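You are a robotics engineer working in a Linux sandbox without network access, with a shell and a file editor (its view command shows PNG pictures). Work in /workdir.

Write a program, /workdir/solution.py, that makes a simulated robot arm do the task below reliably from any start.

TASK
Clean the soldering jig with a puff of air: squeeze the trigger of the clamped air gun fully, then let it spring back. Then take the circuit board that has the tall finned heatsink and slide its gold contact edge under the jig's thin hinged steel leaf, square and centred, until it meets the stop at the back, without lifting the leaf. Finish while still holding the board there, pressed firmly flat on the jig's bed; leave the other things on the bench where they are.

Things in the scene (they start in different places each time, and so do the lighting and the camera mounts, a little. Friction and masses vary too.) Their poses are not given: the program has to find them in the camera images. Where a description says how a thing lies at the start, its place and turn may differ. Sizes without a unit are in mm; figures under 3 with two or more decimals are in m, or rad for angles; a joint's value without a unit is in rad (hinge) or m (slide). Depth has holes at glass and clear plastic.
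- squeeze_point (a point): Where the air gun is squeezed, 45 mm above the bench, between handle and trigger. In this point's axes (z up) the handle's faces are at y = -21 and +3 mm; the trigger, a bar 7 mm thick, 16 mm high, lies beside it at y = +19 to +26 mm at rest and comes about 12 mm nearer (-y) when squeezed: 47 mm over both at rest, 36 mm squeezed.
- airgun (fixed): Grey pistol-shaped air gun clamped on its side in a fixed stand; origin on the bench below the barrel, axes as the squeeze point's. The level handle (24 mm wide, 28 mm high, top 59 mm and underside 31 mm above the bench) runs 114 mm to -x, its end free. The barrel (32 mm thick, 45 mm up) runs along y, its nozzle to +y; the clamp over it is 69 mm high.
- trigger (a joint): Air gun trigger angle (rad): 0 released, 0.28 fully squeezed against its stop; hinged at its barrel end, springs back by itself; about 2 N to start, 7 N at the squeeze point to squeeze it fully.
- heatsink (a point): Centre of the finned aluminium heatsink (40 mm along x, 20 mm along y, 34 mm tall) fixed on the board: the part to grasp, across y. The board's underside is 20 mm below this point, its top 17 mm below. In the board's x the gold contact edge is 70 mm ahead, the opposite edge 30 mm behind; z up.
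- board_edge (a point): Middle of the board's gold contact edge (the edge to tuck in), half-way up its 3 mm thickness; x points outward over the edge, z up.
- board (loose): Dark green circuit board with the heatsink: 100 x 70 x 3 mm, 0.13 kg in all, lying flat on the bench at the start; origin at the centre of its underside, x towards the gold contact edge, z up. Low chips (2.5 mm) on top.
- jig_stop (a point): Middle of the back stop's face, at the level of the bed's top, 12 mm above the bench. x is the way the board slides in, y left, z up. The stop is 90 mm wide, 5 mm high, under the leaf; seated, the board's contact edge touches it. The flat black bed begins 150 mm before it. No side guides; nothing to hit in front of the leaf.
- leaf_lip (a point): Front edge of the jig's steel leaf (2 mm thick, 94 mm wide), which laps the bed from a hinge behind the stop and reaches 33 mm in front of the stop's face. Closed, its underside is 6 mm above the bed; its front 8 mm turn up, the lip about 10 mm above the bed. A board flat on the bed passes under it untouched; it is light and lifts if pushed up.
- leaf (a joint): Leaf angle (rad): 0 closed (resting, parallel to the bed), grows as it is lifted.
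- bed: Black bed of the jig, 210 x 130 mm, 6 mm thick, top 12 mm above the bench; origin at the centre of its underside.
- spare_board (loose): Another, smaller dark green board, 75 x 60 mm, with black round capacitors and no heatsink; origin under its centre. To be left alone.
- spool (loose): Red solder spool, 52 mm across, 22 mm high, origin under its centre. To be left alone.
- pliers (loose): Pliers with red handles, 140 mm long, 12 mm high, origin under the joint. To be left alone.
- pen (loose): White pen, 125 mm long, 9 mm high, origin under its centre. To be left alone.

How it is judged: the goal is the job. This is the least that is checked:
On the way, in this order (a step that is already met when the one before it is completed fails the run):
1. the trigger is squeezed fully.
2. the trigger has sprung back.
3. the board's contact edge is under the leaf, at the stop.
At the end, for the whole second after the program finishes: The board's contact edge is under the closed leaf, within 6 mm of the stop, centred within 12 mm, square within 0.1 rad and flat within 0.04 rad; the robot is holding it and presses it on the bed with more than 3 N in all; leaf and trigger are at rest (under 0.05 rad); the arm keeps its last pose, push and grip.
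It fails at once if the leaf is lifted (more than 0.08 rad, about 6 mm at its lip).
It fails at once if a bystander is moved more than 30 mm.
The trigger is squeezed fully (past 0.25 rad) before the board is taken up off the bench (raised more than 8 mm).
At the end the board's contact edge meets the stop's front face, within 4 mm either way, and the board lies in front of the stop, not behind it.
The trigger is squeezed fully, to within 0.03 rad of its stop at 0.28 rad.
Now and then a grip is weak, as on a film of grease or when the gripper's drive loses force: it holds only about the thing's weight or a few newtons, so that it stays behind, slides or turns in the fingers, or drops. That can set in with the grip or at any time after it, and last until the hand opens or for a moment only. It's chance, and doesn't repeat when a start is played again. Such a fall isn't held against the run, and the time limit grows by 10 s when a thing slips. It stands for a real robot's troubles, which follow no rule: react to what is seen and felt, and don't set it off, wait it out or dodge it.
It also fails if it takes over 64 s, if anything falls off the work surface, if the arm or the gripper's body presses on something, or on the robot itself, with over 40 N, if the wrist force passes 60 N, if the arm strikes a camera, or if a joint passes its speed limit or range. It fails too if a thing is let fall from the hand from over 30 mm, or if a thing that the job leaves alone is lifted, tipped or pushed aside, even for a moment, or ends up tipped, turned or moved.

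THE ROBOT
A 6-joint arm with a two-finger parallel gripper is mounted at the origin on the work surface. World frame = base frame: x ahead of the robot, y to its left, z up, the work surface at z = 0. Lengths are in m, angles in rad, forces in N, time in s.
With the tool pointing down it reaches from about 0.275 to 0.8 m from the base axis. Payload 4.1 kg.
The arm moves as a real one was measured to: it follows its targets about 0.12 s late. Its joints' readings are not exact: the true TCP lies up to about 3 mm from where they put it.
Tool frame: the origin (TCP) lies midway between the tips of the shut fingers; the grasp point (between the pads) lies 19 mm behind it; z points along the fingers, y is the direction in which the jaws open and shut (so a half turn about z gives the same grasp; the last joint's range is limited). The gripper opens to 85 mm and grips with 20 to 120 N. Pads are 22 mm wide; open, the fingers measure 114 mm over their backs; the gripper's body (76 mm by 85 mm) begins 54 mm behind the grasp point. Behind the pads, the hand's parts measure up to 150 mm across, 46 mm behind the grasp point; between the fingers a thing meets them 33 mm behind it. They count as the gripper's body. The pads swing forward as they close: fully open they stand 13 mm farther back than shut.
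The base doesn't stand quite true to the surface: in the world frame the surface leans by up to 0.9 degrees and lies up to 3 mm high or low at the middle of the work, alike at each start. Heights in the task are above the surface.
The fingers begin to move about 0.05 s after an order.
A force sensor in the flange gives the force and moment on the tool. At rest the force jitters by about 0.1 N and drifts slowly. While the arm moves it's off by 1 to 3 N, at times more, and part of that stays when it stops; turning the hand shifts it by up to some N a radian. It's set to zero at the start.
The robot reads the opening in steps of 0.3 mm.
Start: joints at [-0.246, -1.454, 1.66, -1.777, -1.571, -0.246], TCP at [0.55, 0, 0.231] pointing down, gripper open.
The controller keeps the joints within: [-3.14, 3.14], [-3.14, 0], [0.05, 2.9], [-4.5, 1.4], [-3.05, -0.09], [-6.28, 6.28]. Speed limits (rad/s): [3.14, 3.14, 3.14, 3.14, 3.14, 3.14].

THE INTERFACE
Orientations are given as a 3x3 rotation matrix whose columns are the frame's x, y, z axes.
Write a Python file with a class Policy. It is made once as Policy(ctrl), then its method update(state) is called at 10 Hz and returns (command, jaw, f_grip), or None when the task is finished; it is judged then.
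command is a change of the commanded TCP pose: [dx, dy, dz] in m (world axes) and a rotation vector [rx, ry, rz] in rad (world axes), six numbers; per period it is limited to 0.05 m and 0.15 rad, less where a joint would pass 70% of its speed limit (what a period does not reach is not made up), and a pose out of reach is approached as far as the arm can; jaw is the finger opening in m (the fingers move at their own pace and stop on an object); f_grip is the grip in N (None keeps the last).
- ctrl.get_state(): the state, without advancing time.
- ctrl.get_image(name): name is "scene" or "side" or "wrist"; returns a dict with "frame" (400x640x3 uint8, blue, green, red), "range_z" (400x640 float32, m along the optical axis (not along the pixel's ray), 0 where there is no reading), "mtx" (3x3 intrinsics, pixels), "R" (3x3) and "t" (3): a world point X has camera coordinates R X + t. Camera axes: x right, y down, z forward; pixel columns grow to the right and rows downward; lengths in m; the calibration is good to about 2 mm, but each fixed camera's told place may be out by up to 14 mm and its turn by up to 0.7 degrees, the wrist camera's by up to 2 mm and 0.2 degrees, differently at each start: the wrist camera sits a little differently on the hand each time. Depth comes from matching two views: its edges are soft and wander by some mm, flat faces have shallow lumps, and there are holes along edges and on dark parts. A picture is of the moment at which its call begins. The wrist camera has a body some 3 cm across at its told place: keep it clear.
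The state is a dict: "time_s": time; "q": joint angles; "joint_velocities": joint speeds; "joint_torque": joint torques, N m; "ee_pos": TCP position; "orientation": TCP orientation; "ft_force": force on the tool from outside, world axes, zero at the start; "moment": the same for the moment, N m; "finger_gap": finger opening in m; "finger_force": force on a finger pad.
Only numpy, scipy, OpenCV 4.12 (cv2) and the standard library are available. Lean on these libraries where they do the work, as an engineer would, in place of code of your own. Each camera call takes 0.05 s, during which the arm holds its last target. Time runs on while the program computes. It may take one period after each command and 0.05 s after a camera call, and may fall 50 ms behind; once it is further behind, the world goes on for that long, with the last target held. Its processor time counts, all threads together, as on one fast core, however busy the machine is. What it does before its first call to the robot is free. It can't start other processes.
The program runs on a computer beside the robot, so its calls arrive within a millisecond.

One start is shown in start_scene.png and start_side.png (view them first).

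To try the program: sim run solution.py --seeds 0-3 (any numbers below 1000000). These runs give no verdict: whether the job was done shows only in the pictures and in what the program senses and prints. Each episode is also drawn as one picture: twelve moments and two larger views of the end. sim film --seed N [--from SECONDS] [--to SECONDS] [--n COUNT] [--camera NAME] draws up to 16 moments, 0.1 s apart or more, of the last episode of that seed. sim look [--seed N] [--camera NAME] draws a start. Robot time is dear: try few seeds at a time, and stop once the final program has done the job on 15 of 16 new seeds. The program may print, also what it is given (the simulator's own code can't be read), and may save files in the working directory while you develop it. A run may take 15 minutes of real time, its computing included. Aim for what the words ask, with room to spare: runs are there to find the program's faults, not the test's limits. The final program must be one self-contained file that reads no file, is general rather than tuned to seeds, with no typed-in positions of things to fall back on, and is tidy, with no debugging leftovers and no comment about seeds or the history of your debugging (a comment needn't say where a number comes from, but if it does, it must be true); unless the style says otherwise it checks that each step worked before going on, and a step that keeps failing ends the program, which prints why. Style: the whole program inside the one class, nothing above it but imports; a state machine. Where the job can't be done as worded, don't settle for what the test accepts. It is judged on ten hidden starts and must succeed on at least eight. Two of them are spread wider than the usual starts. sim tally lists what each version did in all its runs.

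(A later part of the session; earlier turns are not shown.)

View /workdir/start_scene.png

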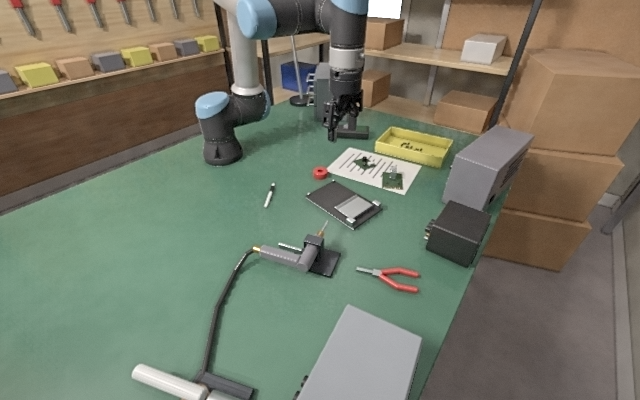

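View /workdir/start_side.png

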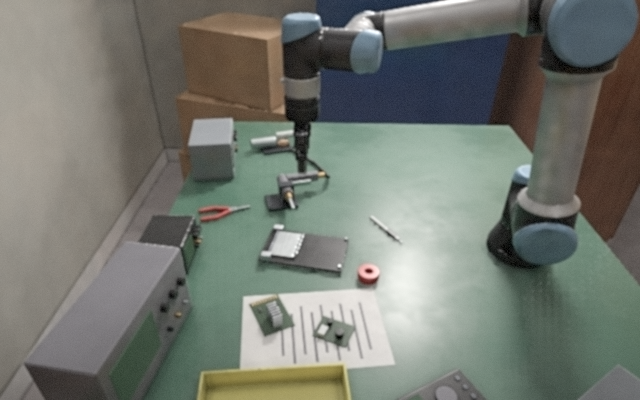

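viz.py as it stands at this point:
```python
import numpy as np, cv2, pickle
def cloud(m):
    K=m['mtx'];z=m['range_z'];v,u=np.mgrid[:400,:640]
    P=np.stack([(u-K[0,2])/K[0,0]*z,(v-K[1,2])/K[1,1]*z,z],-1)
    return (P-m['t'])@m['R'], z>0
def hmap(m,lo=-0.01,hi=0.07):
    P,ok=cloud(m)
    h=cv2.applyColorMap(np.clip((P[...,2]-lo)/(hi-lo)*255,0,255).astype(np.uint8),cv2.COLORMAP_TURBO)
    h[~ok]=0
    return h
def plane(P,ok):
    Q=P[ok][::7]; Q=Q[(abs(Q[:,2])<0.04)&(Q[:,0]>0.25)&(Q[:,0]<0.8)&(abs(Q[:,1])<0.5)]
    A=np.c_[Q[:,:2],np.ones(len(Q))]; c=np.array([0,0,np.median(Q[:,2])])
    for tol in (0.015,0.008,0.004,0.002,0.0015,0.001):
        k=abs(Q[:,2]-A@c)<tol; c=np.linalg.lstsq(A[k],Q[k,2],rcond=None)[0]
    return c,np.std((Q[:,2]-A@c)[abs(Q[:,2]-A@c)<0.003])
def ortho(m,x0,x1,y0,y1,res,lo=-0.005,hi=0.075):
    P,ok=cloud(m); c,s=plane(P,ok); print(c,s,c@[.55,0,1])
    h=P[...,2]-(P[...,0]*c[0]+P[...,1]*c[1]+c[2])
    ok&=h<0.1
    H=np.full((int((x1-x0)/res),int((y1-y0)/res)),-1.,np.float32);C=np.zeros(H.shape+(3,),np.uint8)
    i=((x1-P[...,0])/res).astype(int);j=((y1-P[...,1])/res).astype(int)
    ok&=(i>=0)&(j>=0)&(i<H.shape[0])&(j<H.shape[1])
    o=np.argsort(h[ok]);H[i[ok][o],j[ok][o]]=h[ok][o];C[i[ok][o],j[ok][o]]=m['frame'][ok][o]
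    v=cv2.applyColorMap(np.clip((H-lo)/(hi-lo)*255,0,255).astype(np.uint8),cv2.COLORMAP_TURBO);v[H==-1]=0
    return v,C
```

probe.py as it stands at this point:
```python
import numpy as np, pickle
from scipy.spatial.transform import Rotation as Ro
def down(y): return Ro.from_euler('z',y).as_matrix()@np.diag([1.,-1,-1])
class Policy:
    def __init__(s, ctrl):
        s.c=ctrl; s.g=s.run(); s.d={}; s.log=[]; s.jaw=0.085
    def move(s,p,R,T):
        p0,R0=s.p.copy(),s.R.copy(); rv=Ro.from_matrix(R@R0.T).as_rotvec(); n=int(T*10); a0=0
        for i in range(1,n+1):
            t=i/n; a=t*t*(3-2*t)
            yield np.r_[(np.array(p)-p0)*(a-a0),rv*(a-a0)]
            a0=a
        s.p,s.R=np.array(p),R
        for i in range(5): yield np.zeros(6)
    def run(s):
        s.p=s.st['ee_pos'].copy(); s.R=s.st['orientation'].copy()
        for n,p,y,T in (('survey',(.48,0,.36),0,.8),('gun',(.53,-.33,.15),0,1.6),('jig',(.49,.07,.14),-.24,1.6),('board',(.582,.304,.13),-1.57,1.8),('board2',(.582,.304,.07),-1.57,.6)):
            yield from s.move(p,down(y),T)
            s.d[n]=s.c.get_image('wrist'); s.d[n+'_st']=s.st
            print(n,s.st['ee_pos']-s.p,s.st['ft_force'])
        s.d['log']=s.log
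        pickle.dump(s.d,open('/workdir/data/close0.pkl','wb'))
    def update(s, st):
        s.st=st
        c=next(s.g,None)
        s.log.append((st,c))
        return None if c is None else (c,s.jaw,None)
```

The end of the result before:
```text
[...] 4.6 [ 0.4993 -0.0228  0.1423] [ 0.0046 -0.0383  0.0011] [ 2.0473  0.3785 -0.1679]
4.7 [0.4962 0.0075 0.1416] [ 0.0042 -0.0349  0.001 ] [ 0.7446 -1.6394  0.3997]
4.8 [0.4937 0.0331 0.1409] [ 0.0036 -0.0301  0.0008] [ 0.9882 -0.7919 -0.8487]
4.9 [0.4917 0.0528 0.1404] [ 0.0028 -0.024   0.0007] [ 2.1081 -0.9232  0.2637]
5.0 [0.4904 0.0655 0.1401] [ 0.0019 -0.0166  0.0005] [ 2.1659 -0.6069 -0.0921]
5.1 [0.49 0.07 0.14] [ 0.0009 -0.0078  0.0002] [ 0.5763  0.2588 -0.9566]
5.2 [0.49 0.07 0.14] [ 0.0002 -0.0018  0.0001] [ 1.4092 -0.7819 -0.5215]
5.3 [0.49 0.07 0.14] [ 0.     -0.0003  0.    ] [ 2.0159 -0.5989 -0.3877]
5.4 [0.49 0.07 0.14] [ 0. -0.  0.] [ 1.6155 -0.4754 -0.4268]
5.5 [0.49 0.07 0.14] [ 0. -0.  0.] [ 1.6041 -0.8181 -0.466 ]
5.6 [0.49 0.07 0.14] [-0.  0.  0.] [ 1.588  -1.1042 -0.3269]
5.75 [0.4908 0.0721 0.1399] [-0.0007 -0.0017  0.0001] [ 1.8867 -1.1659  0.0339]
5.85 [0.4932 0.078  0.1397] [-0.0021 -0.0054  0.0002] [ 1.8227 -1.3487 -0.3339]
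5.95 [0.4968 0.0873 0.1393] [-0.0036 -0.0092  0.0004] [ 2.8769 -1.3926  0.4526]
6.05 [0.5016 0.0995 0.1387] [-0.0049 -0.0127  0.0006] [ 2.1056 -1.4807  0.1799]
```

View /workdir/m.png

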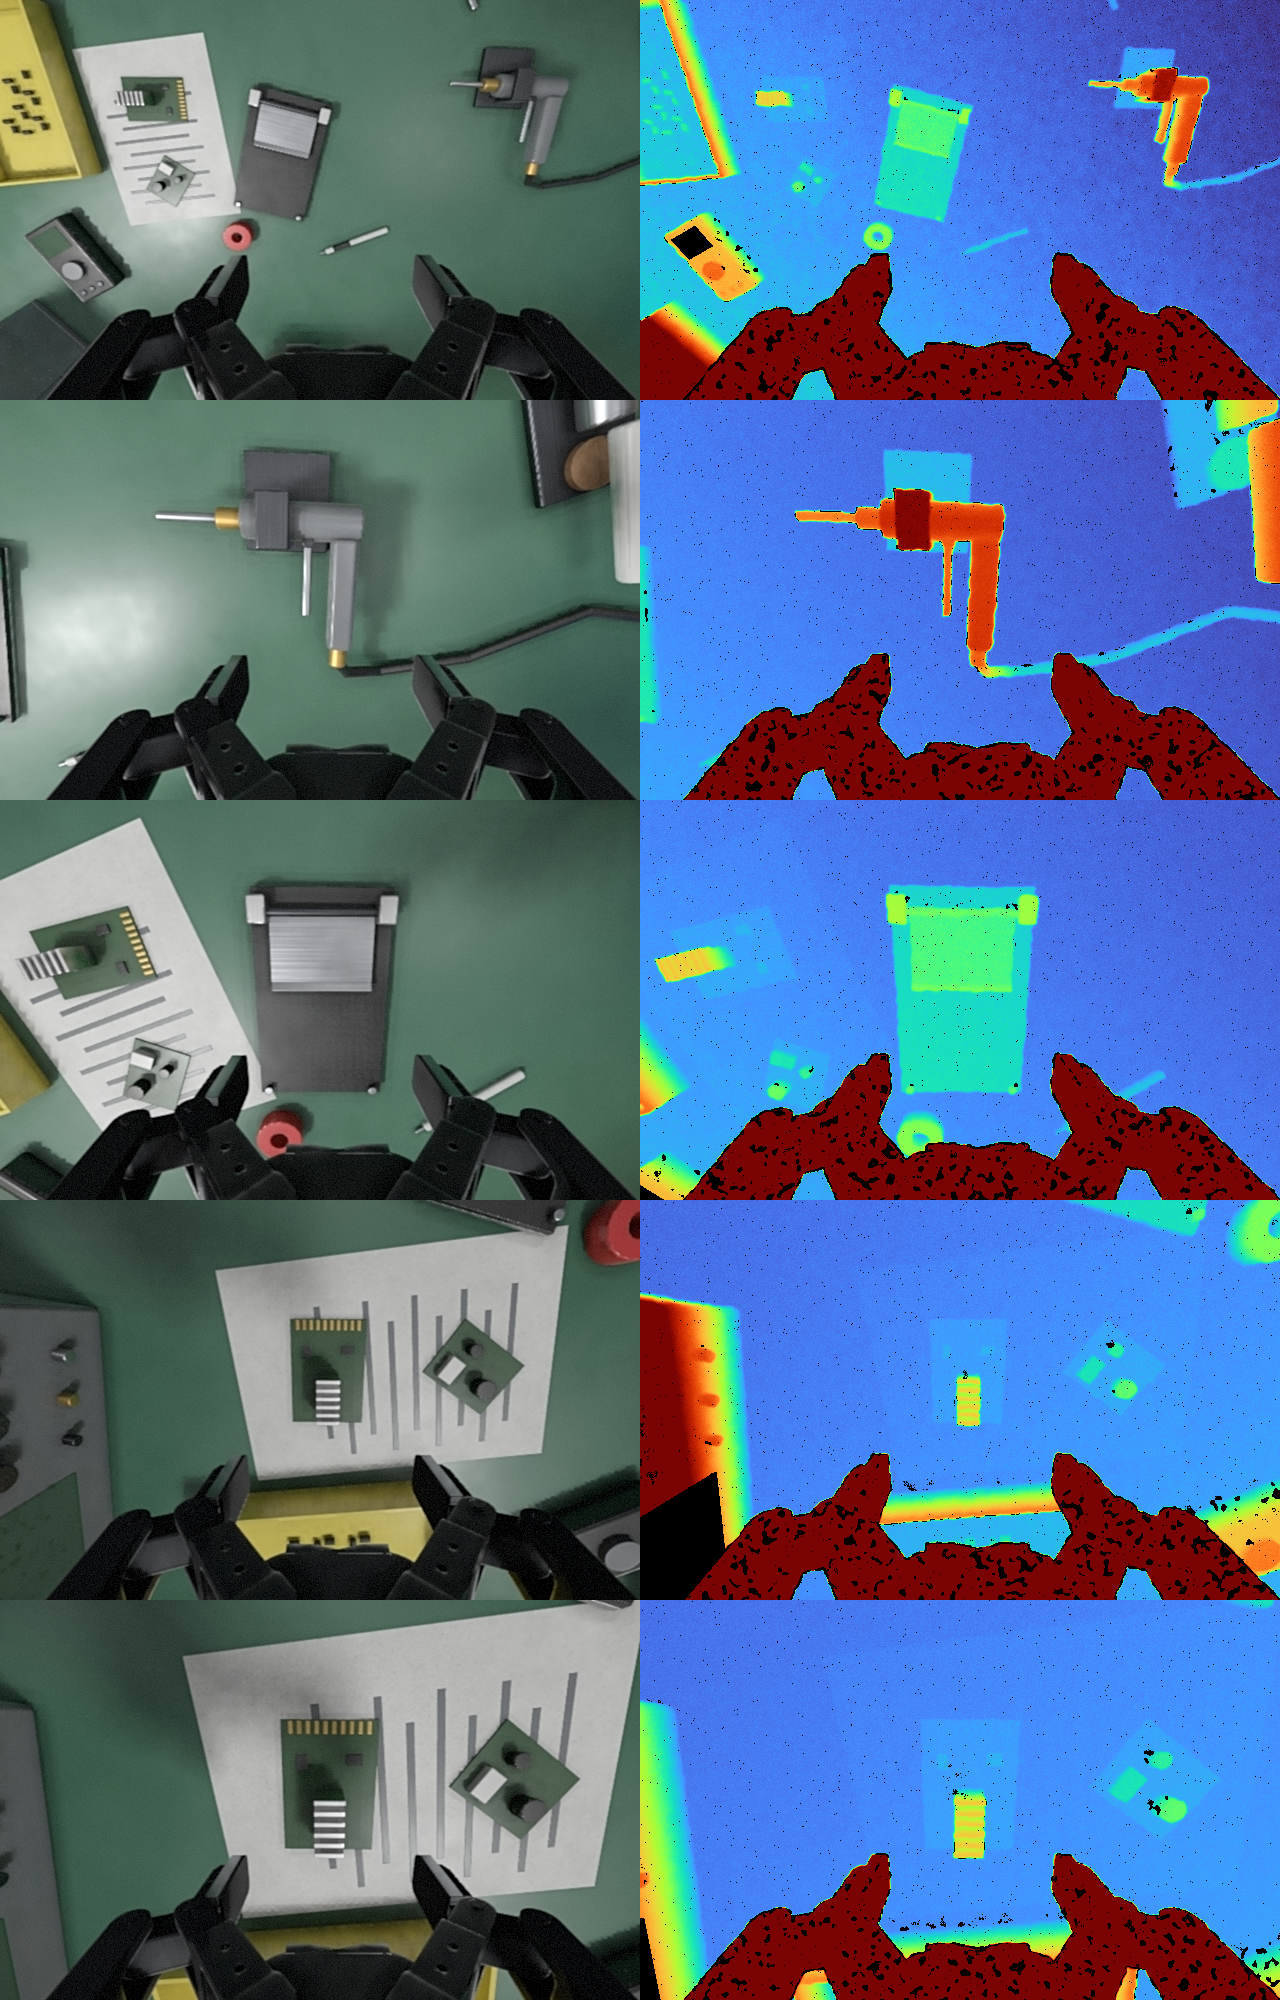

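```bash
cd /workdir; cat > meas.py <<'E'
from viz import *
d=pickle.load(open('data/close0.pkl','rb'))
def view(m,c0,yaw,hx,hy,lo,hi,s=4):
    P,ok=cloud(m); c,_=plane(P,ok)
    h=P[...,2]-(P[...,0]*c[0]+P[...,1]*c[1]+c[2])
    ok&=h<0.09
    X=P[ok][:,:2]-c0; cs,sn=np.cos(yaw),np.sin(yaw)
    x=(X[:,0]*cs+X[:,1]*sn)*1000;y=(-X[:,0]*sn+X[:,1]*cs)*1000;hh=h[ok];col=m['frame'][ok]
    A=np.zeros((2*hy*s,2*hx*s,3),np.uint8);B=A.copy()
    cm=cv2.applyColorMap(np.clip((hh-lo)/(hi-lo)*255,0,255).astype(np.uint8)[:,None],cv2.COLORMAP_TURBO)[:,0]
    for k in np.argsort(hh):
        if abs(x[k])<hx and abs(y[k])<hy:
            u,v=int((x[k]+hx)*s),int((hy-y[k])*s)
            A[max(v-2,0):v+3,max(u-2,0):u+3]=cm[k];B[max(v-2,0):v+3,max(u-2,0):u+3]=col[k]
    for I in (A,B):
        for g in range(-200,201,20):
            cv2.line(I,((g+hx)*s,0),((g+hx)*s,12),(255,255,255));cv2.putText(I,str(g),((g+hx)*s,25),0,.4,(255,255,255))
            cv2.line(I,(0,(hy-g)*s),(12,(hy-g)*s),(255,255,255));cv2.putText(I,str(g),(14,(hy-g)*s),0,.4,(255,255,255))
    return np.hstack([A,B])
cv2.imwrite('m.png',view(d['gun'],(.55,-.30),0,115,115,-.005,.075))
cv2.imwrite('m2.png',np.vstack([view(d['jig'],(.49,.07),-.24,120,80,-.002,.03),view(d['board2'],(.582,.284),-1.57,120,50,-.002,.04)]))
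E
python3 meas.py
```

View /workdir/m.png

View /workdir/m2.png

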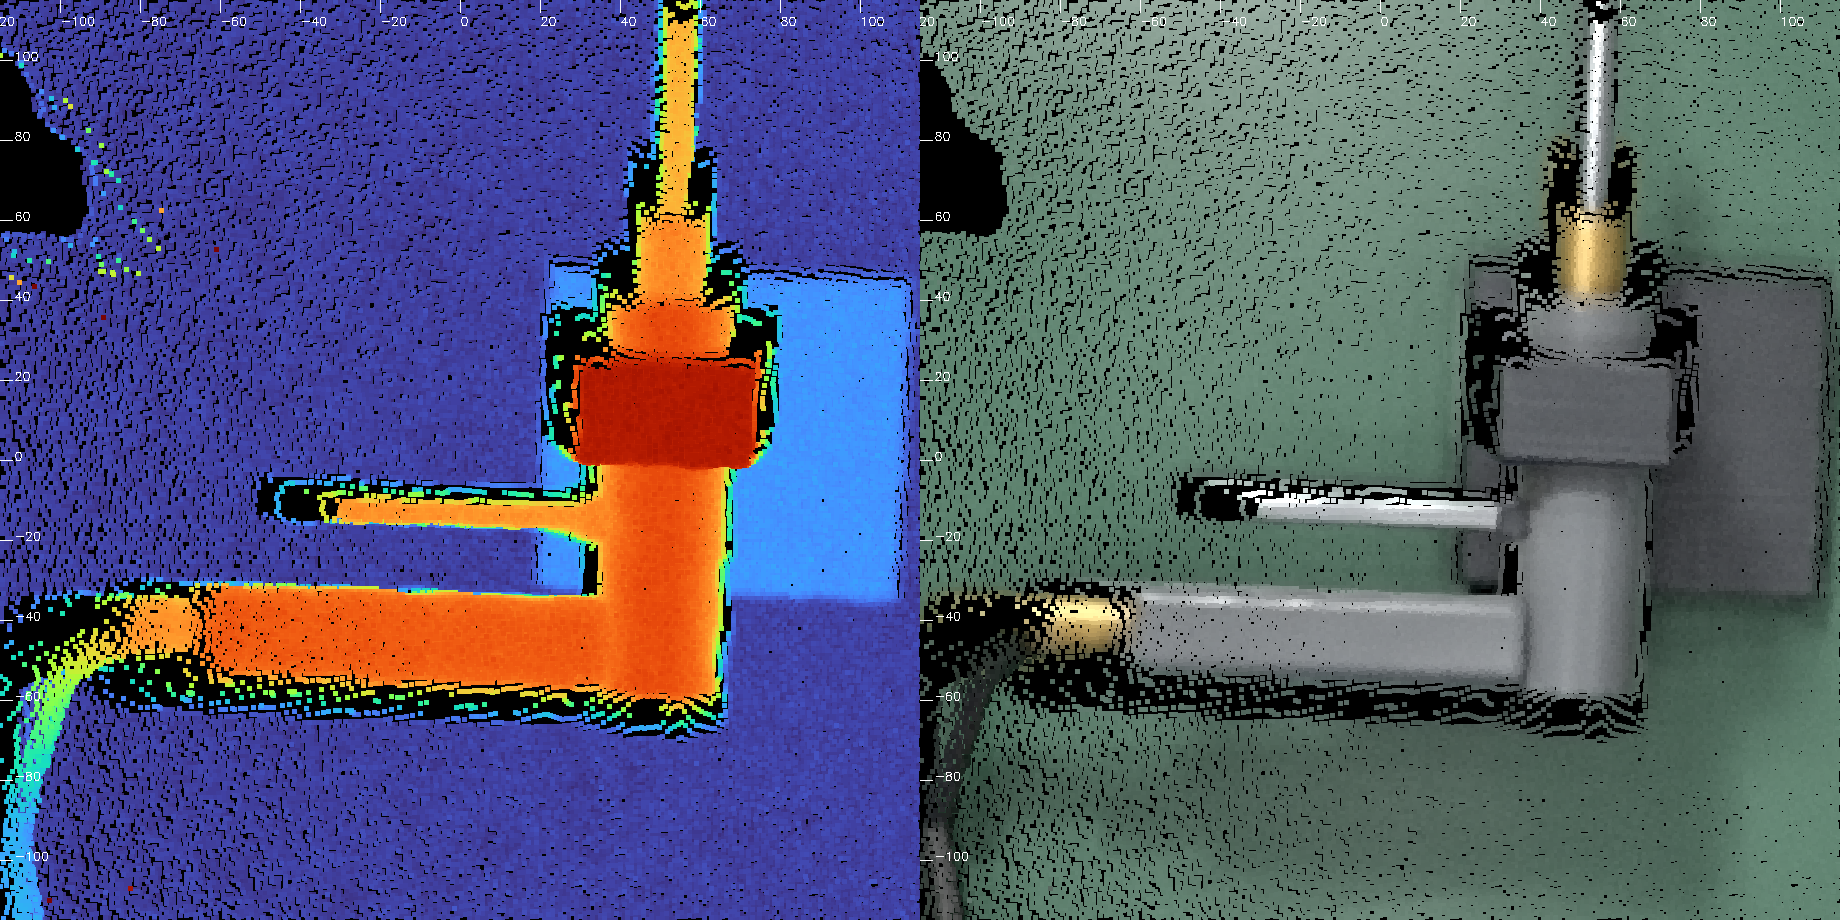

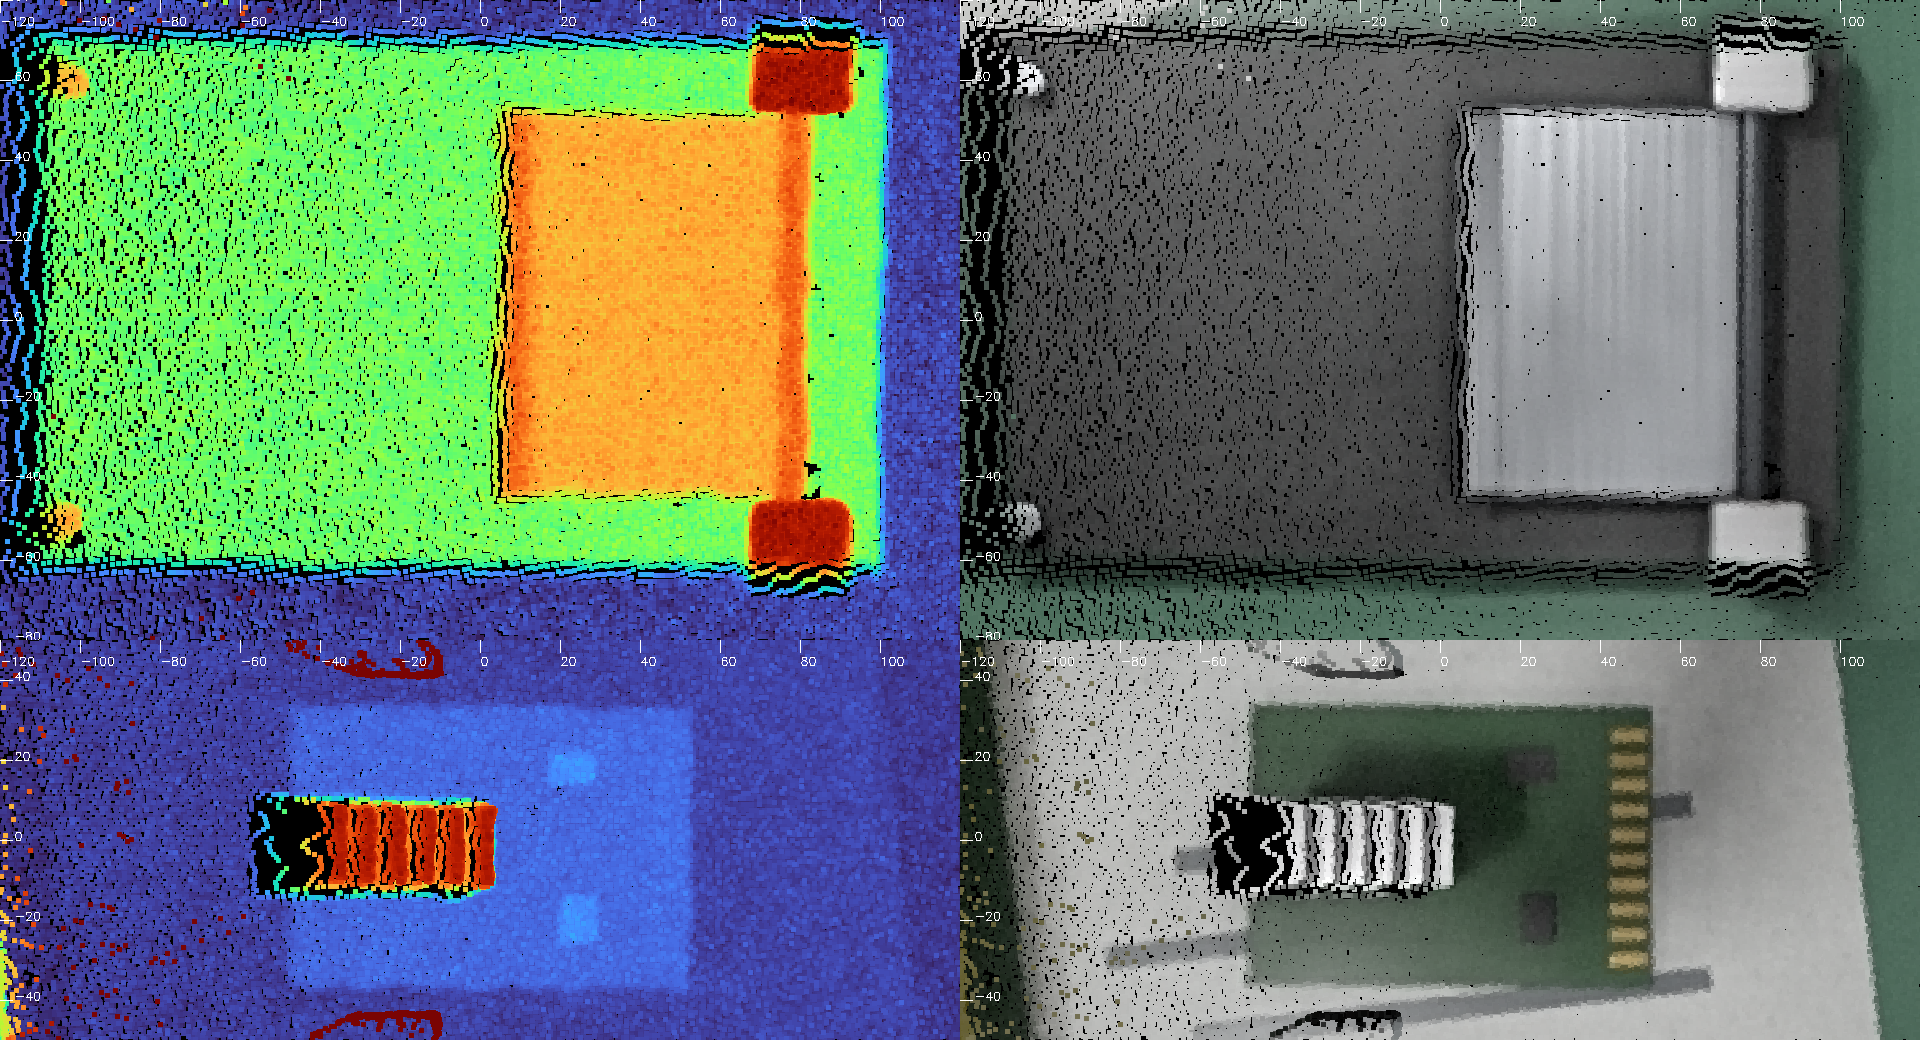

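```bash
cd /workdir; cat > solution.py <<'E'
from types import SimpleNamespace

import cv2
import numpy as np
from scipy.ndimage import map_coordinates
from scipy.optimize import least_squares
from scipy.spatial.transform import Rotation


class Policy:
    """Puff the air gun, then seat the heatsink board under the jig's leaf.

    A state machine: each state is a generator that yields one arm command per
    period and returns the next state. Poses are 4x4 matrices in the world frame.
    Things are found by their shape in the wrist camera's depth.
    """

    PERIOD = 0.1
    MAX_TRIES = 4

    # Shapes seen from above, as boxes (x0, x1, y0, y1, top) in mm.
    GUN = (  # about the squeeze point
        (31, 121, 3, 84, 10),     # foot of the stand
        (-53, 61, -21, 3, 59),    # handle
        (-21, 45, 19, 26, 53),    # trigger
        (46, 76, -23, 76, 58),    # barrel
        (39, 83, 36, 62, 69),     # clamp
        (53, 69, 76, 97, 52),     # nozzle
        (58, 64, 97, 145, 48),
    )
    JIG = (  # about the middle of the stop's face
        (-150, 60, -65, 65, 12),  # bed
        (-33, 41, -47, 47, 20),   # leaf
        (28, 52, 49, 65, 28),     # hinge blocks
        (28, 52, -65, -49, 28),
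    )
    BED_TOP = 0.012
    LIP_X = -0.033
    # The board's frame is on its underside, below the heatsink's centre.
    EDGE_X = 0.070
    PLATE_TOP = 0.003
    SINK_TOP = 0.037
    SINK_LENGTH = 0.040
    SINK_WIDTH = 0.020

    SURVEY_SPOTS = ((0.52, 0.0, 0.38), (0.48, -0.2, 0.38), (0.48, 0.2, 0.38))
    LOOK_HEIGHT = 0.14
    SQUEEZE_AT = (-0.003, -0.003, 0.029)  # TCP in the gun's frame
    GRASP_HEIGHT = 0.007                  # TCP above the board's underside
    CARRY_HEIGHT = 0.038                  # board's underside above the bench
    LANDING_X = -0.045                    # contact edge, from the stop

    JAW_OPEN = 0.085
    JAW_BOARD = 0.046
    SQUEEZED_GAP = 0.0385
    SQUEEZE_GRIP = 25.0
    BOARD_GRIP = 60.0
    SLIDE_PRESS = 6.0
    FINAL_PRESS = 12.0

    def __init__(self, ctrl):
        self.ctrl = ctrl
        self.state = None
        self.target = None
        self.jaw = self.JAW_OPEN
        self.grip = self.SQUEEZE_GRIP
        self.force_zero = np.zeros(3)
        self.rays = None
        self.gun = self.jig = self.board = self.in_hand = None
        self.failures = {}
        self.running = self.survey()

    def update(self, state):
        self.state = state
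        if self.target is None:
            self.target = self.hand()
        while self.running is not None:
            try:
                return next(self.running), self.jaw, self.grip
            except StopIteration as finished:
                self.running = finished.value() if finished.value else None
        return None

    def retry(self, why, state):
        """The state to recover in, or None once the same thing has failed too often."""
        self.failures[why] = self.failures.get(why, 0) + 1
        if self.failures[why] >= self.MAX_TRIES:
            print(f"Giving up: {why} ({self.MAX_TRIES} times).")
            return None
        print(f"{self.state['time_s']:.1f} s: {why}; trying again.")
        return state

    # ------------------------------------------------------------------ states

    def survey(self):
        """Find the gun, the jig and the board roughly, from high above."""
        for spot in self.SURVEY_SPOTS:
            yield from self.move(self.tool_at(self.pose(*spot)))
            view = self.look()
            if self.gun is None:
                self.gun = self.search_shape(view, self.GUN)
            if self.jig is None:
                self.jig = self.search_shape(view, self.JIG)
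            if self.board is None:
                self.board = self.search_board(view)
            missing = [name for name in ("gun", "jig", "board") if getattr(self, name) is None]
            if not missing:
                return self.sight_gun
        print("Giving up: could not find the " + " or the ".join(missing) + ".")
        return None

    def sight_gun(self):
        self.jaw = self.JAW_OPEN
        yield from self.move(self.tool_at(self.gun, 0.0, 0.0, self.LOOK_HEIGHT))
        gun = self.fit_shape(self.look(), self.GUN, self.gun)
        if gun is None:
            self.gun = None
            return self.retry("the gun is not where it was seen", self.survey)
        self.gun = gun
        return self.squeeze

    def squeeze(self):
        """Close over handle and trigger, letting the fixed gun centre the hand."""
        x, y, z = self.SQUEEZE_AT
        yield from self.move(self.tool_at(self.gun, x, y, 0.07), settle=False)
        if not (yield from self.move(self.tool_at(self.gun, x, y, z), speed=0.08, guard=12.0)):
            return self.retry("the hand met the gun on the way down", self.sight_gun)
        self.grip = self.SQUEEZE_GRIP
        self.jaw = 0.046
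        yield from self.wait_for_jaw()
        across = self.gun[:3, 1]
        held = 0
        for _ in range(30):
            self.jaw = max(self.jaw - 0.002, 0.020)
            side = self.force() @ across
            if self.state["finger_gap"] < 0.042 and abs(side) > 8.0:
                yield self.shift(across * np.clip(side * 2e-5, -0.0005, 0.0005))
            else:
                yield self.shift(np.zeros(3))
            full = self.state["finger_gap"] < self.SQUEEZED_GAP and self.state["finger_force"] > 14.0
            held = held + 1 if full else 0
            if held >= 5:
                return self.release_trigger
        self.jaw = self.JAW_OPEN
        yield from self.wait_for_jaw()
        return self.retry("the trigger did not reach its stop", self.sight_gun)

    def release_trigger(self):
        self.jaw = self.JAW_OPEN
        yield from self.wait_for_jaw()
        yield from self.move(self.tool_at(self.gun, 0.0, 0.0, self.LOOK_HEIGHT))
        if not self.trigger_is_back(self.look()):
            return self.retry("the trigger has not sprung back", self.squeeze)
        return self.sight_jig

    def sight_jig(self):
        yield from self.move(self.tool_at(self.jig, -0.05, 0.0, self.LOOK_HEIGHT))
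        jig = self.fit_shape(self.look(), self.JIG, self.jig)
        if jig is None:
            return self.retry("the jig is not where it was seen", self.sight_jig)
        self.jig = jig
        return self.sight_board

    def sight_board(self):
        self.jaw = self.JAW_OPEN
        yield from self.move(self.tool_at(self.board, 0.0, 0.0, 0.10))
        view = self.look()
        board = self.search_board(view)
        if board is not None:
            board = self.fit_board(view, board)
        if board is None:
            return self.retry("the board is not where it was seen", self.sight_board)
        self.board = board
        return self.grasp

    def grasp(self):
        self.jaw = self.JAW_BOARD
        yield from self.move(self.tool_at(self.board, 0.0, 0.0, 0.05))
        if not (yield from self.move(self.tool_at(self.board, 0.0, 0.0, self.GRASP_HEIGHT), speed=0.06, guard=10.0)):
            return self.retry("the hand met the board on the way down", self.sight_board)
        self.jaw, self.grip = 0.0, self.BOARD_GRIP
        yield from self.wait_for_jaw()
        self.look()
        self.in_hand = np.linalg.inv(self.hand()) @ self.board
        return self.carry

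    def carry(self):
        to_hand = np.linalg.inv(self.in_hand)
        yield from self.move(self.board @ self.pose(0, 0, self.CARRY_HEIGHT) @ to_hand, speed=0.08)
        self.look()
        yield from self.move(self.jig @ self.pose(self.LANDING_X - self.EDGE_X, 0, self.CARRY_HEIGHT) @ to_hand, speed=0.15)
        self.look()
        return self.land

    def land(self):
        to_hand = np.linalg.inv(self.in_hand)
        yield from self.move(self.jig @ self.pose(self.LANDING_X - self.EDGE_X, 0, self.BED_TOP + 0.004) @ to_hand, speed=0.06)
        self.force_zero = self.state["ft_force"]
        up, ahead = self.jig[:3, 2], self.jig[:3, 0]
        for _ in range(40):
            if self.force() @ up > 3.0:
                break
            yield self.shift(-0.0003 * up)
        for _ in range(6):
            yield self.shift(up * np.clip((self.force() @ up - self.SLIDE_PRESS) * 1e-5, -3e-4, 3e-4))
        self.look()
        for _ in range(60):
            edge = (np.linalg.inv(self.jig) @ self.target @ self.in_hand)[0, 3] + self.EDGE_X
            if edge > 0.005 or self.force() @ ahead < -14:
                break
            yield self.shift(ahead * (0.003 if edge < -0.007 else 0.0004) + up * np.clip((self.force() @ up - self.SLIDE_PRESS) * 1e-5, -3e-4, 3e-4))
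        for _ in range(10):
            yield self.shift(up * np.clip((self.force() @ up - self.FINAL_PRESS) * 1e-5, -3e-4, 3e-4))
        self.look()
        return None

    # ------------------------------------------------------------------ motion

    @staticmethod
    def pose(x=0.0, y=0.0, z=0.0, yaw=0.0):
        c, s = np.cos(yaw), np.sin(yaw)
        return np.array([[c, -s, 0, x], [s, c, 0, y], [0, 0, 1, z], [0, 0, 0, 1.0]])

    def tool_at(self, frame, x=0.0, y=0.0, z=0.0):
        """The hand pointing down at a point of a frame, its camera towards the frame's +x."""
        return frame @ self.pose(x, y, z) @ np.diag([1.0, -1.0, -1.0, 1.0])

    def hand(self):
        hand = np.eye(4)
        hand[:3, :3], hand[:3, 3] = self.state["orientation"], self.state["ee_pos"]
        return hand

    def force(self):
        return self.state["ft_force"] - self.force_zero

    def shift(self, offset=(0.0, 0.0, 0.0), turn=(0.0, 0.0, 0.0)):
        """One period's command, also booked into the commanded pose."""
        self.target[:3, 3] += offset
        self.target[:3, :3] = Rotation.from_rotvec(turn).as_matrix() @ self.target[:3, :3]
        return np.r_[offset, turn]

    def move(self, goal, speed=0.28, guard=None, settle=True):
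        """Move straight to a pose; False if the force changed by over `guard` on the way."""
        offset = goal[:3, 3] - self.target[:3, 3]
        turn = Rotation.from_matrix(goal[:3, :3] @ self.target[:3, :3].T).as_rotvec()
        angle = np.linalg.norm(turn)
        if angle > 1.5 and abs(self.state["q"][5] - turn[2]) > 4.0:  # unwind the last joint
            turn *= 1 - 2 * np.pi / angle
        duration = max(np.linalg.norm(offset) / speed, np.linalg.norm(turn) / 0.9, 0.3)
        phase = np.linspace(0, 1, int(np.ceil(duration / self.PERIOD)) + 1)
        shares = np.diff(phase ** 2 * (3 - 2 * phase))
        if guard:
            self.force_zero = self.state["ft_force"]
        for share in np.r_[shares, np.zeros(3 if settle else 0)]:
            yield self.shift(offset * share, turn * share)
            if guard and np.linalg.norm(self.force()) > guard:
                yield self.shift(self.state["ee_pos"] - self.target[:3, 3])
                return False
        return True

    def wait_for_jaw(self):
        """Wait until the fingers have reached their order or stopped on something."""
        yield self.shift()
        for _ in range(20):
            before = self.state["finger_gap"]
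            yield self.shift()
            if abs(self.state["finger_gap"] - before) < 0.0005:
                return

    # -------------------------------------------------------------- perception

    @staticmethod
    def local(frame, points):
        return (points - frame[:3, 3]) @ frame[:3, :3]

    @staticmethod
    def fit_plane(points, tolerances):
        """A frame on the plane z(x, y) through most of the points, and their share."""
        design = np.c_[points[:, :2], np.ones(len(points))]
        plane = np.array([0.0, 0.0, np.median(points[:, 2])])
        for tolerance in tolerances:
            near = np.abs(points[:, 2] - design @ plane) < tolerance
            plane = np.linalg.lstsq(design[near], points[near, 2], rcond=None)[0]
        frame = np.eye(4)
        frame[:3, :3] = Rotation.from_rotvec([np.arctan(plane[1]), -np.arctan(plane[0]), 0]).as_matrix()
        frame[2, 3] = plane[2]
        return frame, near.mean()

    def look(self):
        """The wrist camera's points in a frame levelled on the bench."""
        image = self.ctrl.get_image("wrist")
        depth = cv2.medianBlur(image["range_z"], 3)
        if self.rays is None:
            rows, columns = np.indices(depth.shape)
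            self.rays = np.dstack([columns, rows, np.ones_like(rows)]) @ np.linalg.inv(image["mtx"]).T
        # Depth smears across edges: keep only the pixels on faces turned to the camera.
        step = cv2.morphologyEx(depth, cv2.MORPH_GRADIENT, np.ones((3, 3), np.uint8))
        keep = (depth > 0) & (step < 0.002 + 5 * depth / image["mtx"][0, 0])
        world = (self.rays[keep] * depth[keep, None] - image["t"]) @ image["R"]
        sample = world[::23]
        bench, _ = self.fit_plane(sample[np.abs(sample[:, 2]) < 0.02], (0.01, 0.005, 0.003, 0.002, 0.0015))
        return SimpleNamespace(bench=bench, points=self.local(bench, world), world=world)

    @staticmethod
    def draw_shape(boxes, cell, half, yaw=0.0, margin=0.0):
        """A shape's heights on a square grid [x, y] about its origin, `half` cells each way."""
        grid = np.zeros((2 * half + 1, 2 * half + 1), np.float32)
        axis = (np.arange(2 * half + 1) - half) * cell
        x = axis[:, None] * np.cos(yaw) + axis * np.sin(yaw)
        y = axis * np.cos(yaw) - axis[:, None] * np.sin(yaw)
        for x0, x1, y0, y1, top in np.array(boxes) / 1000:
            inside = (x > x0 - margin) & (x < x1 + margin) & (y > y0 - margin) & (y < y1 + margin)
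            grid[inside] = np.maximum(grid[inside], top)
        return grid

    @staticmethod
    def height_map(points, corner, cells, cell):
        """The greatest height in each cell of a grid [x, y], and which cells were seen."""
        index = np.round((points[:, :2] - corner) / cell).astype(int)
        inside = np.all((index >= 0) & (index < cells), axis=1)
        heights = np.full(cells, -1.0, np.float32)
        np.maximum.at(heights, tuple(index[inside].T), points[inside, 2].astype(np.float32))
        return np.maximum(heights, 0), (heights > -1).astype(np.float32)

    def search_shape(self, view, boxes):
        """The place and turn at which a shape best explains the heights seen, or None."""
        cell, half, corner = 0.005, 36, np.array([0.05, -0.8])
        heights, seen = self.height_map(view.points[view.points[:, 2] < 0.2], corner, (200, 320), cell)
        best = (0.4, None)
        for yaw in np.arange(-np.pi, np.pi, np.pi / 24):
            shape = self.draw_shape(boxes, cell, half, yaw)
            around = cv2.dilate((shape > 0).astype(np.float32), np.ones((7, 7), np.uint8))
            # Squared height error over the shape and its rim; unseen parts count by half.
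            error = (cv2.matchTemplate(heights ** 2, around, cv2.TM_CCORR)
                     - 2 * cv2.matchTemplate(heights, shape, cv2.TM_CCORR)
                     + cv2.matchTemplate((1 + seen) / 2, shape ** 2, cv2.TM_CCORR)) / np.sum(shape ** 2)
            cost, _, (j, i), _ = cv2.minMaxLoc(error)
            if cost < best[0]:
                best = (cost, view.bench @ self.pose(*(corner + cell * (np.array([i, j]) + half)), yaw=yaw))
        self.dbg = best[0]
        return None if best[1] is None else self.fit_shape(view, boxes, best[1])

    def fit_shape(self, view, boxes, guess):
        """Refine the pose of a shape standing on the bench; None if it does not fit."""
        cell, half = 0.001, 190
        shape = self.draw_shape(boxes, cell, half, margin=1e-6)
        guess = np.linalg.inv(view.bench) @ guess
        start = self.pose(*guess[:2, 3], yaw=np.arctan2(guess[1, 0], guess[0, 0]))
        points = self.local(start, view.points[view.points[:, 2] < 0.085])

        def heights(grid, place, points):
            return map_coordinates(grid, self.local(place, points)[:, :2].T / cell + half, order=1)

        points = points[heights(cv2.dilate(shape, np.ones((25, 25), np.uint8)), np.eye(4), points) > 0]
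        if len(points) < 500:
            return None
        points = points[::len(points) // 8000 + 1]
        fit = np.zeros(3)
        for blur, scale in ((4.0, 0.006), (1.2, 0.002)):
            soft = cv2.GaussianBlur(shape, (0, 0), blur)
            fit = least_squares(lambda p: heights(soft, self.pose(p[0], p[1], yaw=p[2]), points) - points[:, 2],
                                fit, loss="soft_l1", f_scale=scale, x_scale=(0.001, 0.001, 0.01),
                                jac="3-point", max_nfev=15, ftol=1e-4).x
        place = self.pose(fit[0], fit[1], yaw=fit[2])
        expected = heights(shape, place, points)
        agree = np.abs(expected - points[:, 2])[expected > 0] < 0.005
        self.dbg2 = agree.mean()
        return view.bench @ start @ place if agree.size > 300 and agree.mean() > 0.7 else None

    def trigger_is_back(self, view):
        x, y, z = self.local(self.gun, view.world).T
        bar = y[(np.abs(x + 0.008) < 0.008) & (y > 0.007) & (y < 0.034) & (np.abs(z - 0.051) < 0.006)]
        return len(bar) > 10 and np.median(bar) > 0.0195

    def search_board(self, view, like=None):
        """The board, by its heatsink: a lone tall block of the right size with a plate at its foot."""
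        cell, corner = 0.003, np.array([0.15, -0.6])
        tall = view.points[(view.points[:, 2] > 0.031) & (view.points[:, 2] < 0.085)]
        _, seen = self.height_map(tall, corner, (260, 400), cell)
        count, labels = cv2.connectedComponents(cv2.dilate(seen.astype(np.uint8), np.ones((3, 3), np.uint8)))
        index = np.clip(np.round((tall[:, :2] - corner) / cell).astype(int), 0, np.array(labels.shape) - 1)
        label_of = labels[tuple(index.T)]
        best = (0.5, None)
        for label in range(1, count):
            block = tall[label_of == label]
            if len(block) < 40:
                continue
            centre, size, degrees = cv2.minAreaRect(block[:, :2].astype(np.float32))
            if abs(max(size) - self.SINK_LENGTH) > 0.010 or abs(min(size) - self.SINK_WIDTH) > 0.008:
                continue
            axis = np.radians(degrees + (90 if size[1] > size[0] else 0))
            for yaw in (axis, axis + np.pi):
                place = self.pose(*centre, yaw=yaw)
                x, y, z = self.local(place, view.points).T
                plate = z[(x > 0.033) & (x < 0.066) & (np.abs(y) < 0.028)]
                score = np.mean(np.abs(plate - 0.004) < 0.002) if len(plate) > 30 else 0.0
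                print('   cand', np.round(centre, 3), np.round(size, 4), round(yaw, 3), len(block), np.round(np.percentile(block[:, 2], [50, 90]), 4), score, np.median(plate))
                if score > best[0]:
                    best = (score, view.bench @ place)
        return best[1]

    def fit_board(self, view, guess):
        return guess
E
cat > off.py <<'E'
import pickle, time, numpy as np
from solution import Policy
np.set_printoptions(precision=4,suppress=True)
class C:
    def get_image(s,n): return s.m
c=C();p=Policy(c)
def f(T): return None if T is None else (T[:3,3],round(np.arctan2(T[1,0],T[0,0]),4))
d=pickle.load(open('data/close0.pkl','rb'))
for n,m in (('p0',pickle.load(open('data/p0.pkl','rb'))['wrist']),('p1',pickle.load(open('data/p1.pkl','rb'))['wrist']),('survey',d['survey'])):
    c.m=m;t=time.process_time();v=p.look();print(n,time.process_time()-t)
    t=time.process_time();g=p.search_shape(v,p.GUN);print('gun',f(g),p.dbg,p.dbg2,time.process_time()-t)
    t=time.process_time();j=p.search_shape(v,p.JIG);print('jig',f(j),p.dbg,p.dbg2,time.process_time()-t)
    t=time.process_time();b=p.search_board(v);print('board',f(b),time.process_time()-t)
c.m=d['gun'];v=p.look();p.gun=p.fit_shape(v,p.GUN,g);print(f(p.gun),p.dbg2,p.trigger_is_back(v),f(p.fit_shape(v,p.GUN,g@p.pose(.005,-.005,0,.08))))
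c.m=d['jig'];v=p.look();print(f(p.fit_shape(v,p.JIG,j)),p.dbg2,f(p.fit_shape(v,p.JIG,j@p.pose(.005,-.005,0,.08))))
for n in ('board','board2'):
    c.m=d[n];print(f(p.search_board(p.look())))
E
python3 off.py
```

```text
p0 0.044754885999999994
gun None 0.19139820337295532 0.6102999734536767 0.6085374799999999
jig (array([ 0.5974, -0.0747,  0.0016]), np.float64(-0.1702)) 0.06954595446586609 0.9929091605979302 0.5555821220000001
   cand [0.553 0.29 ] [0.0183 0.0414] 2.233 494 [0.0348 0.0361] 0.004615384615384616 0.0004519983585939413
   cand [0.553 0.29 ] [0.0183 0.0414] 5.374 494 [0.0348 0.0361] 0.9867724867724867 0.0029761369905185156
board (array([0.5528, 0.2903, 0.0057]), np.float64(-0.9089)) 0.07949911399999987
p1 0.077497755
gun (array([ 0.5348, -0.334 , -0.0019]), np.float64(-0.0433)) 0.2001025378704071 0.7037852994191869 0.6717152550000001
jig (array([0.53  , 0.0651, 0.003 ]), np.float64(-0.2504)) 0.07381056994199753 0.9904443382704252 0.4136564359999997
   cand [0.583 0.299] [0.019  0.0403] 1.603 528 [0.0351 0.0363] 0.0027359781121751026 0.00046669127072306694
   cand [0.583 0.299] [0.019  0.0403] 4.745 528 [0.0351 0.0363] 0.9991220368744512 0.00291706747889697
board (array([0.5826, 0.2993, 0.0053]), np.float64(-1.5383)) 0.04759270500000001
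survey 0.06128425100000001
gun (array([ 0.5362, -0.334 , -0.0023]), np.float64(-0.0342)) 0.21419647336006165 0.7430007178750897 0.7205840180000003
jig (array([0.5298, 0.0651, 0.0025]), np.float64(-0.2485)) 0.05699985846877098 0.9906031468531469 0.4171932140000001
   cand [0.581 0.3  ] [0.0177 0.0427] 1.572 321 [0.0345 0.0356] 0.02972027972027972 0.0005013477287362771
   cand [0.581 0.3  ] [0.0177 0.0427] 4.714 321 [0.0345 0.0356] 0.951048951048951 0.003012731612896004
board (array([0.5809, 0.3003, 0.0048]), np.float64(-1.5694)) 0.08000798600000003
(array([ 0.5387, -0.3351,  0.0005]), np.float64(-0.0344)) 0.9783928137897548 True (array([ 0.5389, -0.3352,  0.0004]), np.float64(-0.0324))
(array([0.5299, 0.0641, 0.0024]), np.float64(-0.2484)) 0.9957035445757251 (array([0.53  , 0.0642, 0.0024]), np.float64(-0.2459))
   cand [0.58  0.301] [0.0175 0.039 ] 1.576 405 [0.0355 0.0363] 0.0 0.0004561034786875442
   cand [0.58  0.301] [0.0175 0.039 ] 4.717 405 [0.0355 0.0363] 0.9981990094552003 0.0029344373147969197
(array([0.5799, 0.3006, 0.004 ]), np.float64(-1.5661))
   cand [0.58  0.301] [0.0399 0.0188] 1.542 991 [0.0358 0.0367] 0.0 0.00038503453136101034
   cand [0.58  0.301] [0.0399 0.0188] 4.684 991 [0.0358 0.0367] 0.9958100558659218 0.0028337942635386724
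   cand [0.705 0.433] [0.0438 0.0149] 1.032 404 [0.0414 0.0447] 0.0 0.012777920249060673
   cand [0.705 0.433] [0.0438 0.0149] 4.173 404 [0.0414 0.0447] 0.0 -3.2502007722621514e-05
(array([0.5801, 0.301 , 0.0041]), np.float64(-1.5996))
```

```bash
cd /workdir; sed -i "s/agree.mean() > 0.7/agree.mean() > 0.5/; /print('   cand'/d" solution.py
cat > devtail.py <<'E'


import pickle as _pk, os as _os, time as _t
_Base = Policy
class _Ctl:
    def __init__(s, c, o): s.c, s.o = c, o
    def get_image(s, n):
        m = s.c.get_image(n); s.o.imgs.append((s.o.state, s.o.running.__name__, m)); return m
    def get_state(s): return s.c.get_state()
class Policy(_Base):
    def __init__(s, ctrl):
        s.imgs, s.log = [], []
        super().__init__(_Ctl(ctrl, s)); s.raw = ctrl
    def hook(s, out): return out
    def update(s, st):
        out = super().update(st)
        if out is not None: out = s.hook(out)
        s.log.append((st, s.running.__name__ if s.running else None, s.target.copy(), s.jaw, s.force_zero.copy()))
        if out is None:
            name = f"/workdir/data/run_{_t.time_ns() % 10**13}.pkl"
            _pk.dump(dict(log=s.log, imgs=s.imgs, gun=s.gun, jig=s.jig, board=s.board, in_hand=s.in_hand), open(name, "wb"))
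            last = None; seq = []
            for a in s.log:
                if a[1] != last: seq.append(f"{a[1]}@{a[0]['time_s']:.1f}"); last = a[1]
            print(name); print(" ".join(seq))
        return out
E
cat > showlog.py <<'E'
import pickle,sys,numpy as np
np.set_printoptions(precision=2,suppress=True,floatmode='fixed')
d=pickle.load(open(sys.argv[1],'rb'))
for st,n,T,jaw,z in d['log']:
    if n in sys.argv[2:]:
        F=d['gun'] if n in('squeeze','release_trigger') else d['jig']
        R=F[:3,:3]
        print(f"{st['time_s']:.2f} {n[:7]} p",(st['ee_pos']-F[:3,3])@R*1e3,'cmd-p',(T[:3,3]-st['ee_pos'])@R*1e3,'F',(st['ft_force']-z)@R,'M',st['moment']@R,f"jaw {jaw*1e3:.0f} gap {st['finger_gap']*1e3:.1f} ff {st['finger_force']:.1f}")
E
cat solution.py devtail.py > dev.py; sim run dev.py --seeds 0; python3 showlog.py $(ls -t data/run*|head -1) squeeze release_trigger grasp carry land
```

```text
seed 0: stopped at 21.66 s: the force at the wrist passed 60 N (21.66 s, 0.29 s of it while the program computed)
  peaks (forces smoothed over 0.04 s; joint_speed as a share of its limit): {'wrist_N': 61.41, 'joint_speed': 0.51}
seed 0 drawn, picture: /workdir/pics/film_4_0.png
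1 run
ls: cannot access 'data/run*': No such file or directory
Traceback (most recent call last):
  File "/workdir/showlog.py", line 3, in <module>
    d=pickle.load(open(sys.argv[1],'rb'))
                  ~~~~^^^^^^^^^^^^^^^^^^
FileNotFoundError: [Errno 2] No such file or directory: 'squeeze'
```

View /workdir/pics/film_4_0.png

```bash
cd /workdir; sim film --seed 0 --from 19 --to 21.7 --n 12 --camera wrist
```

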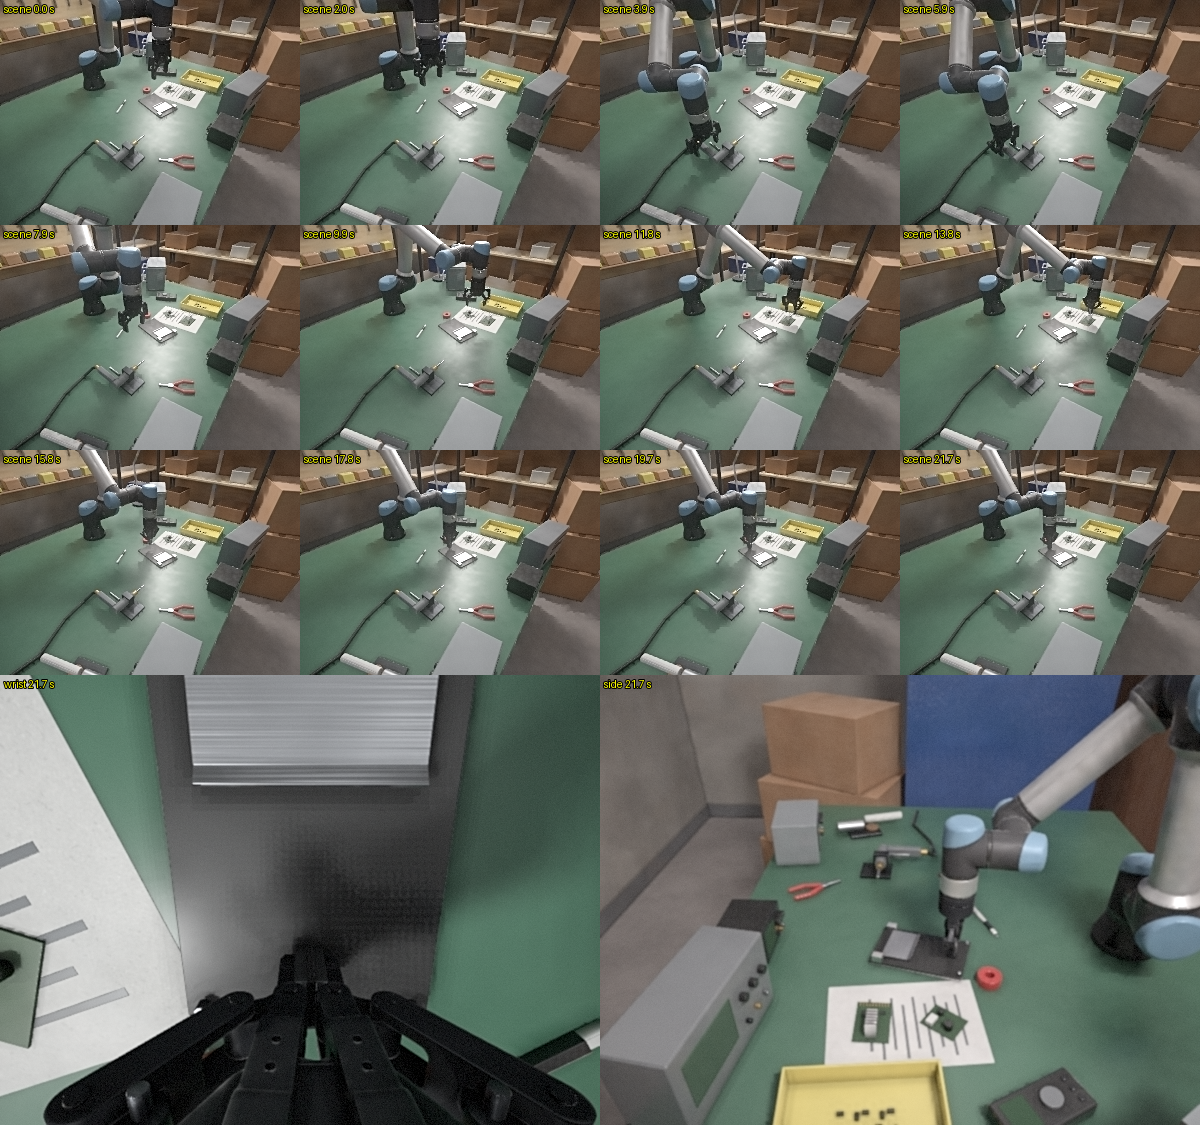

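```text
picture: /workdir/pics/part_0_0.png
```

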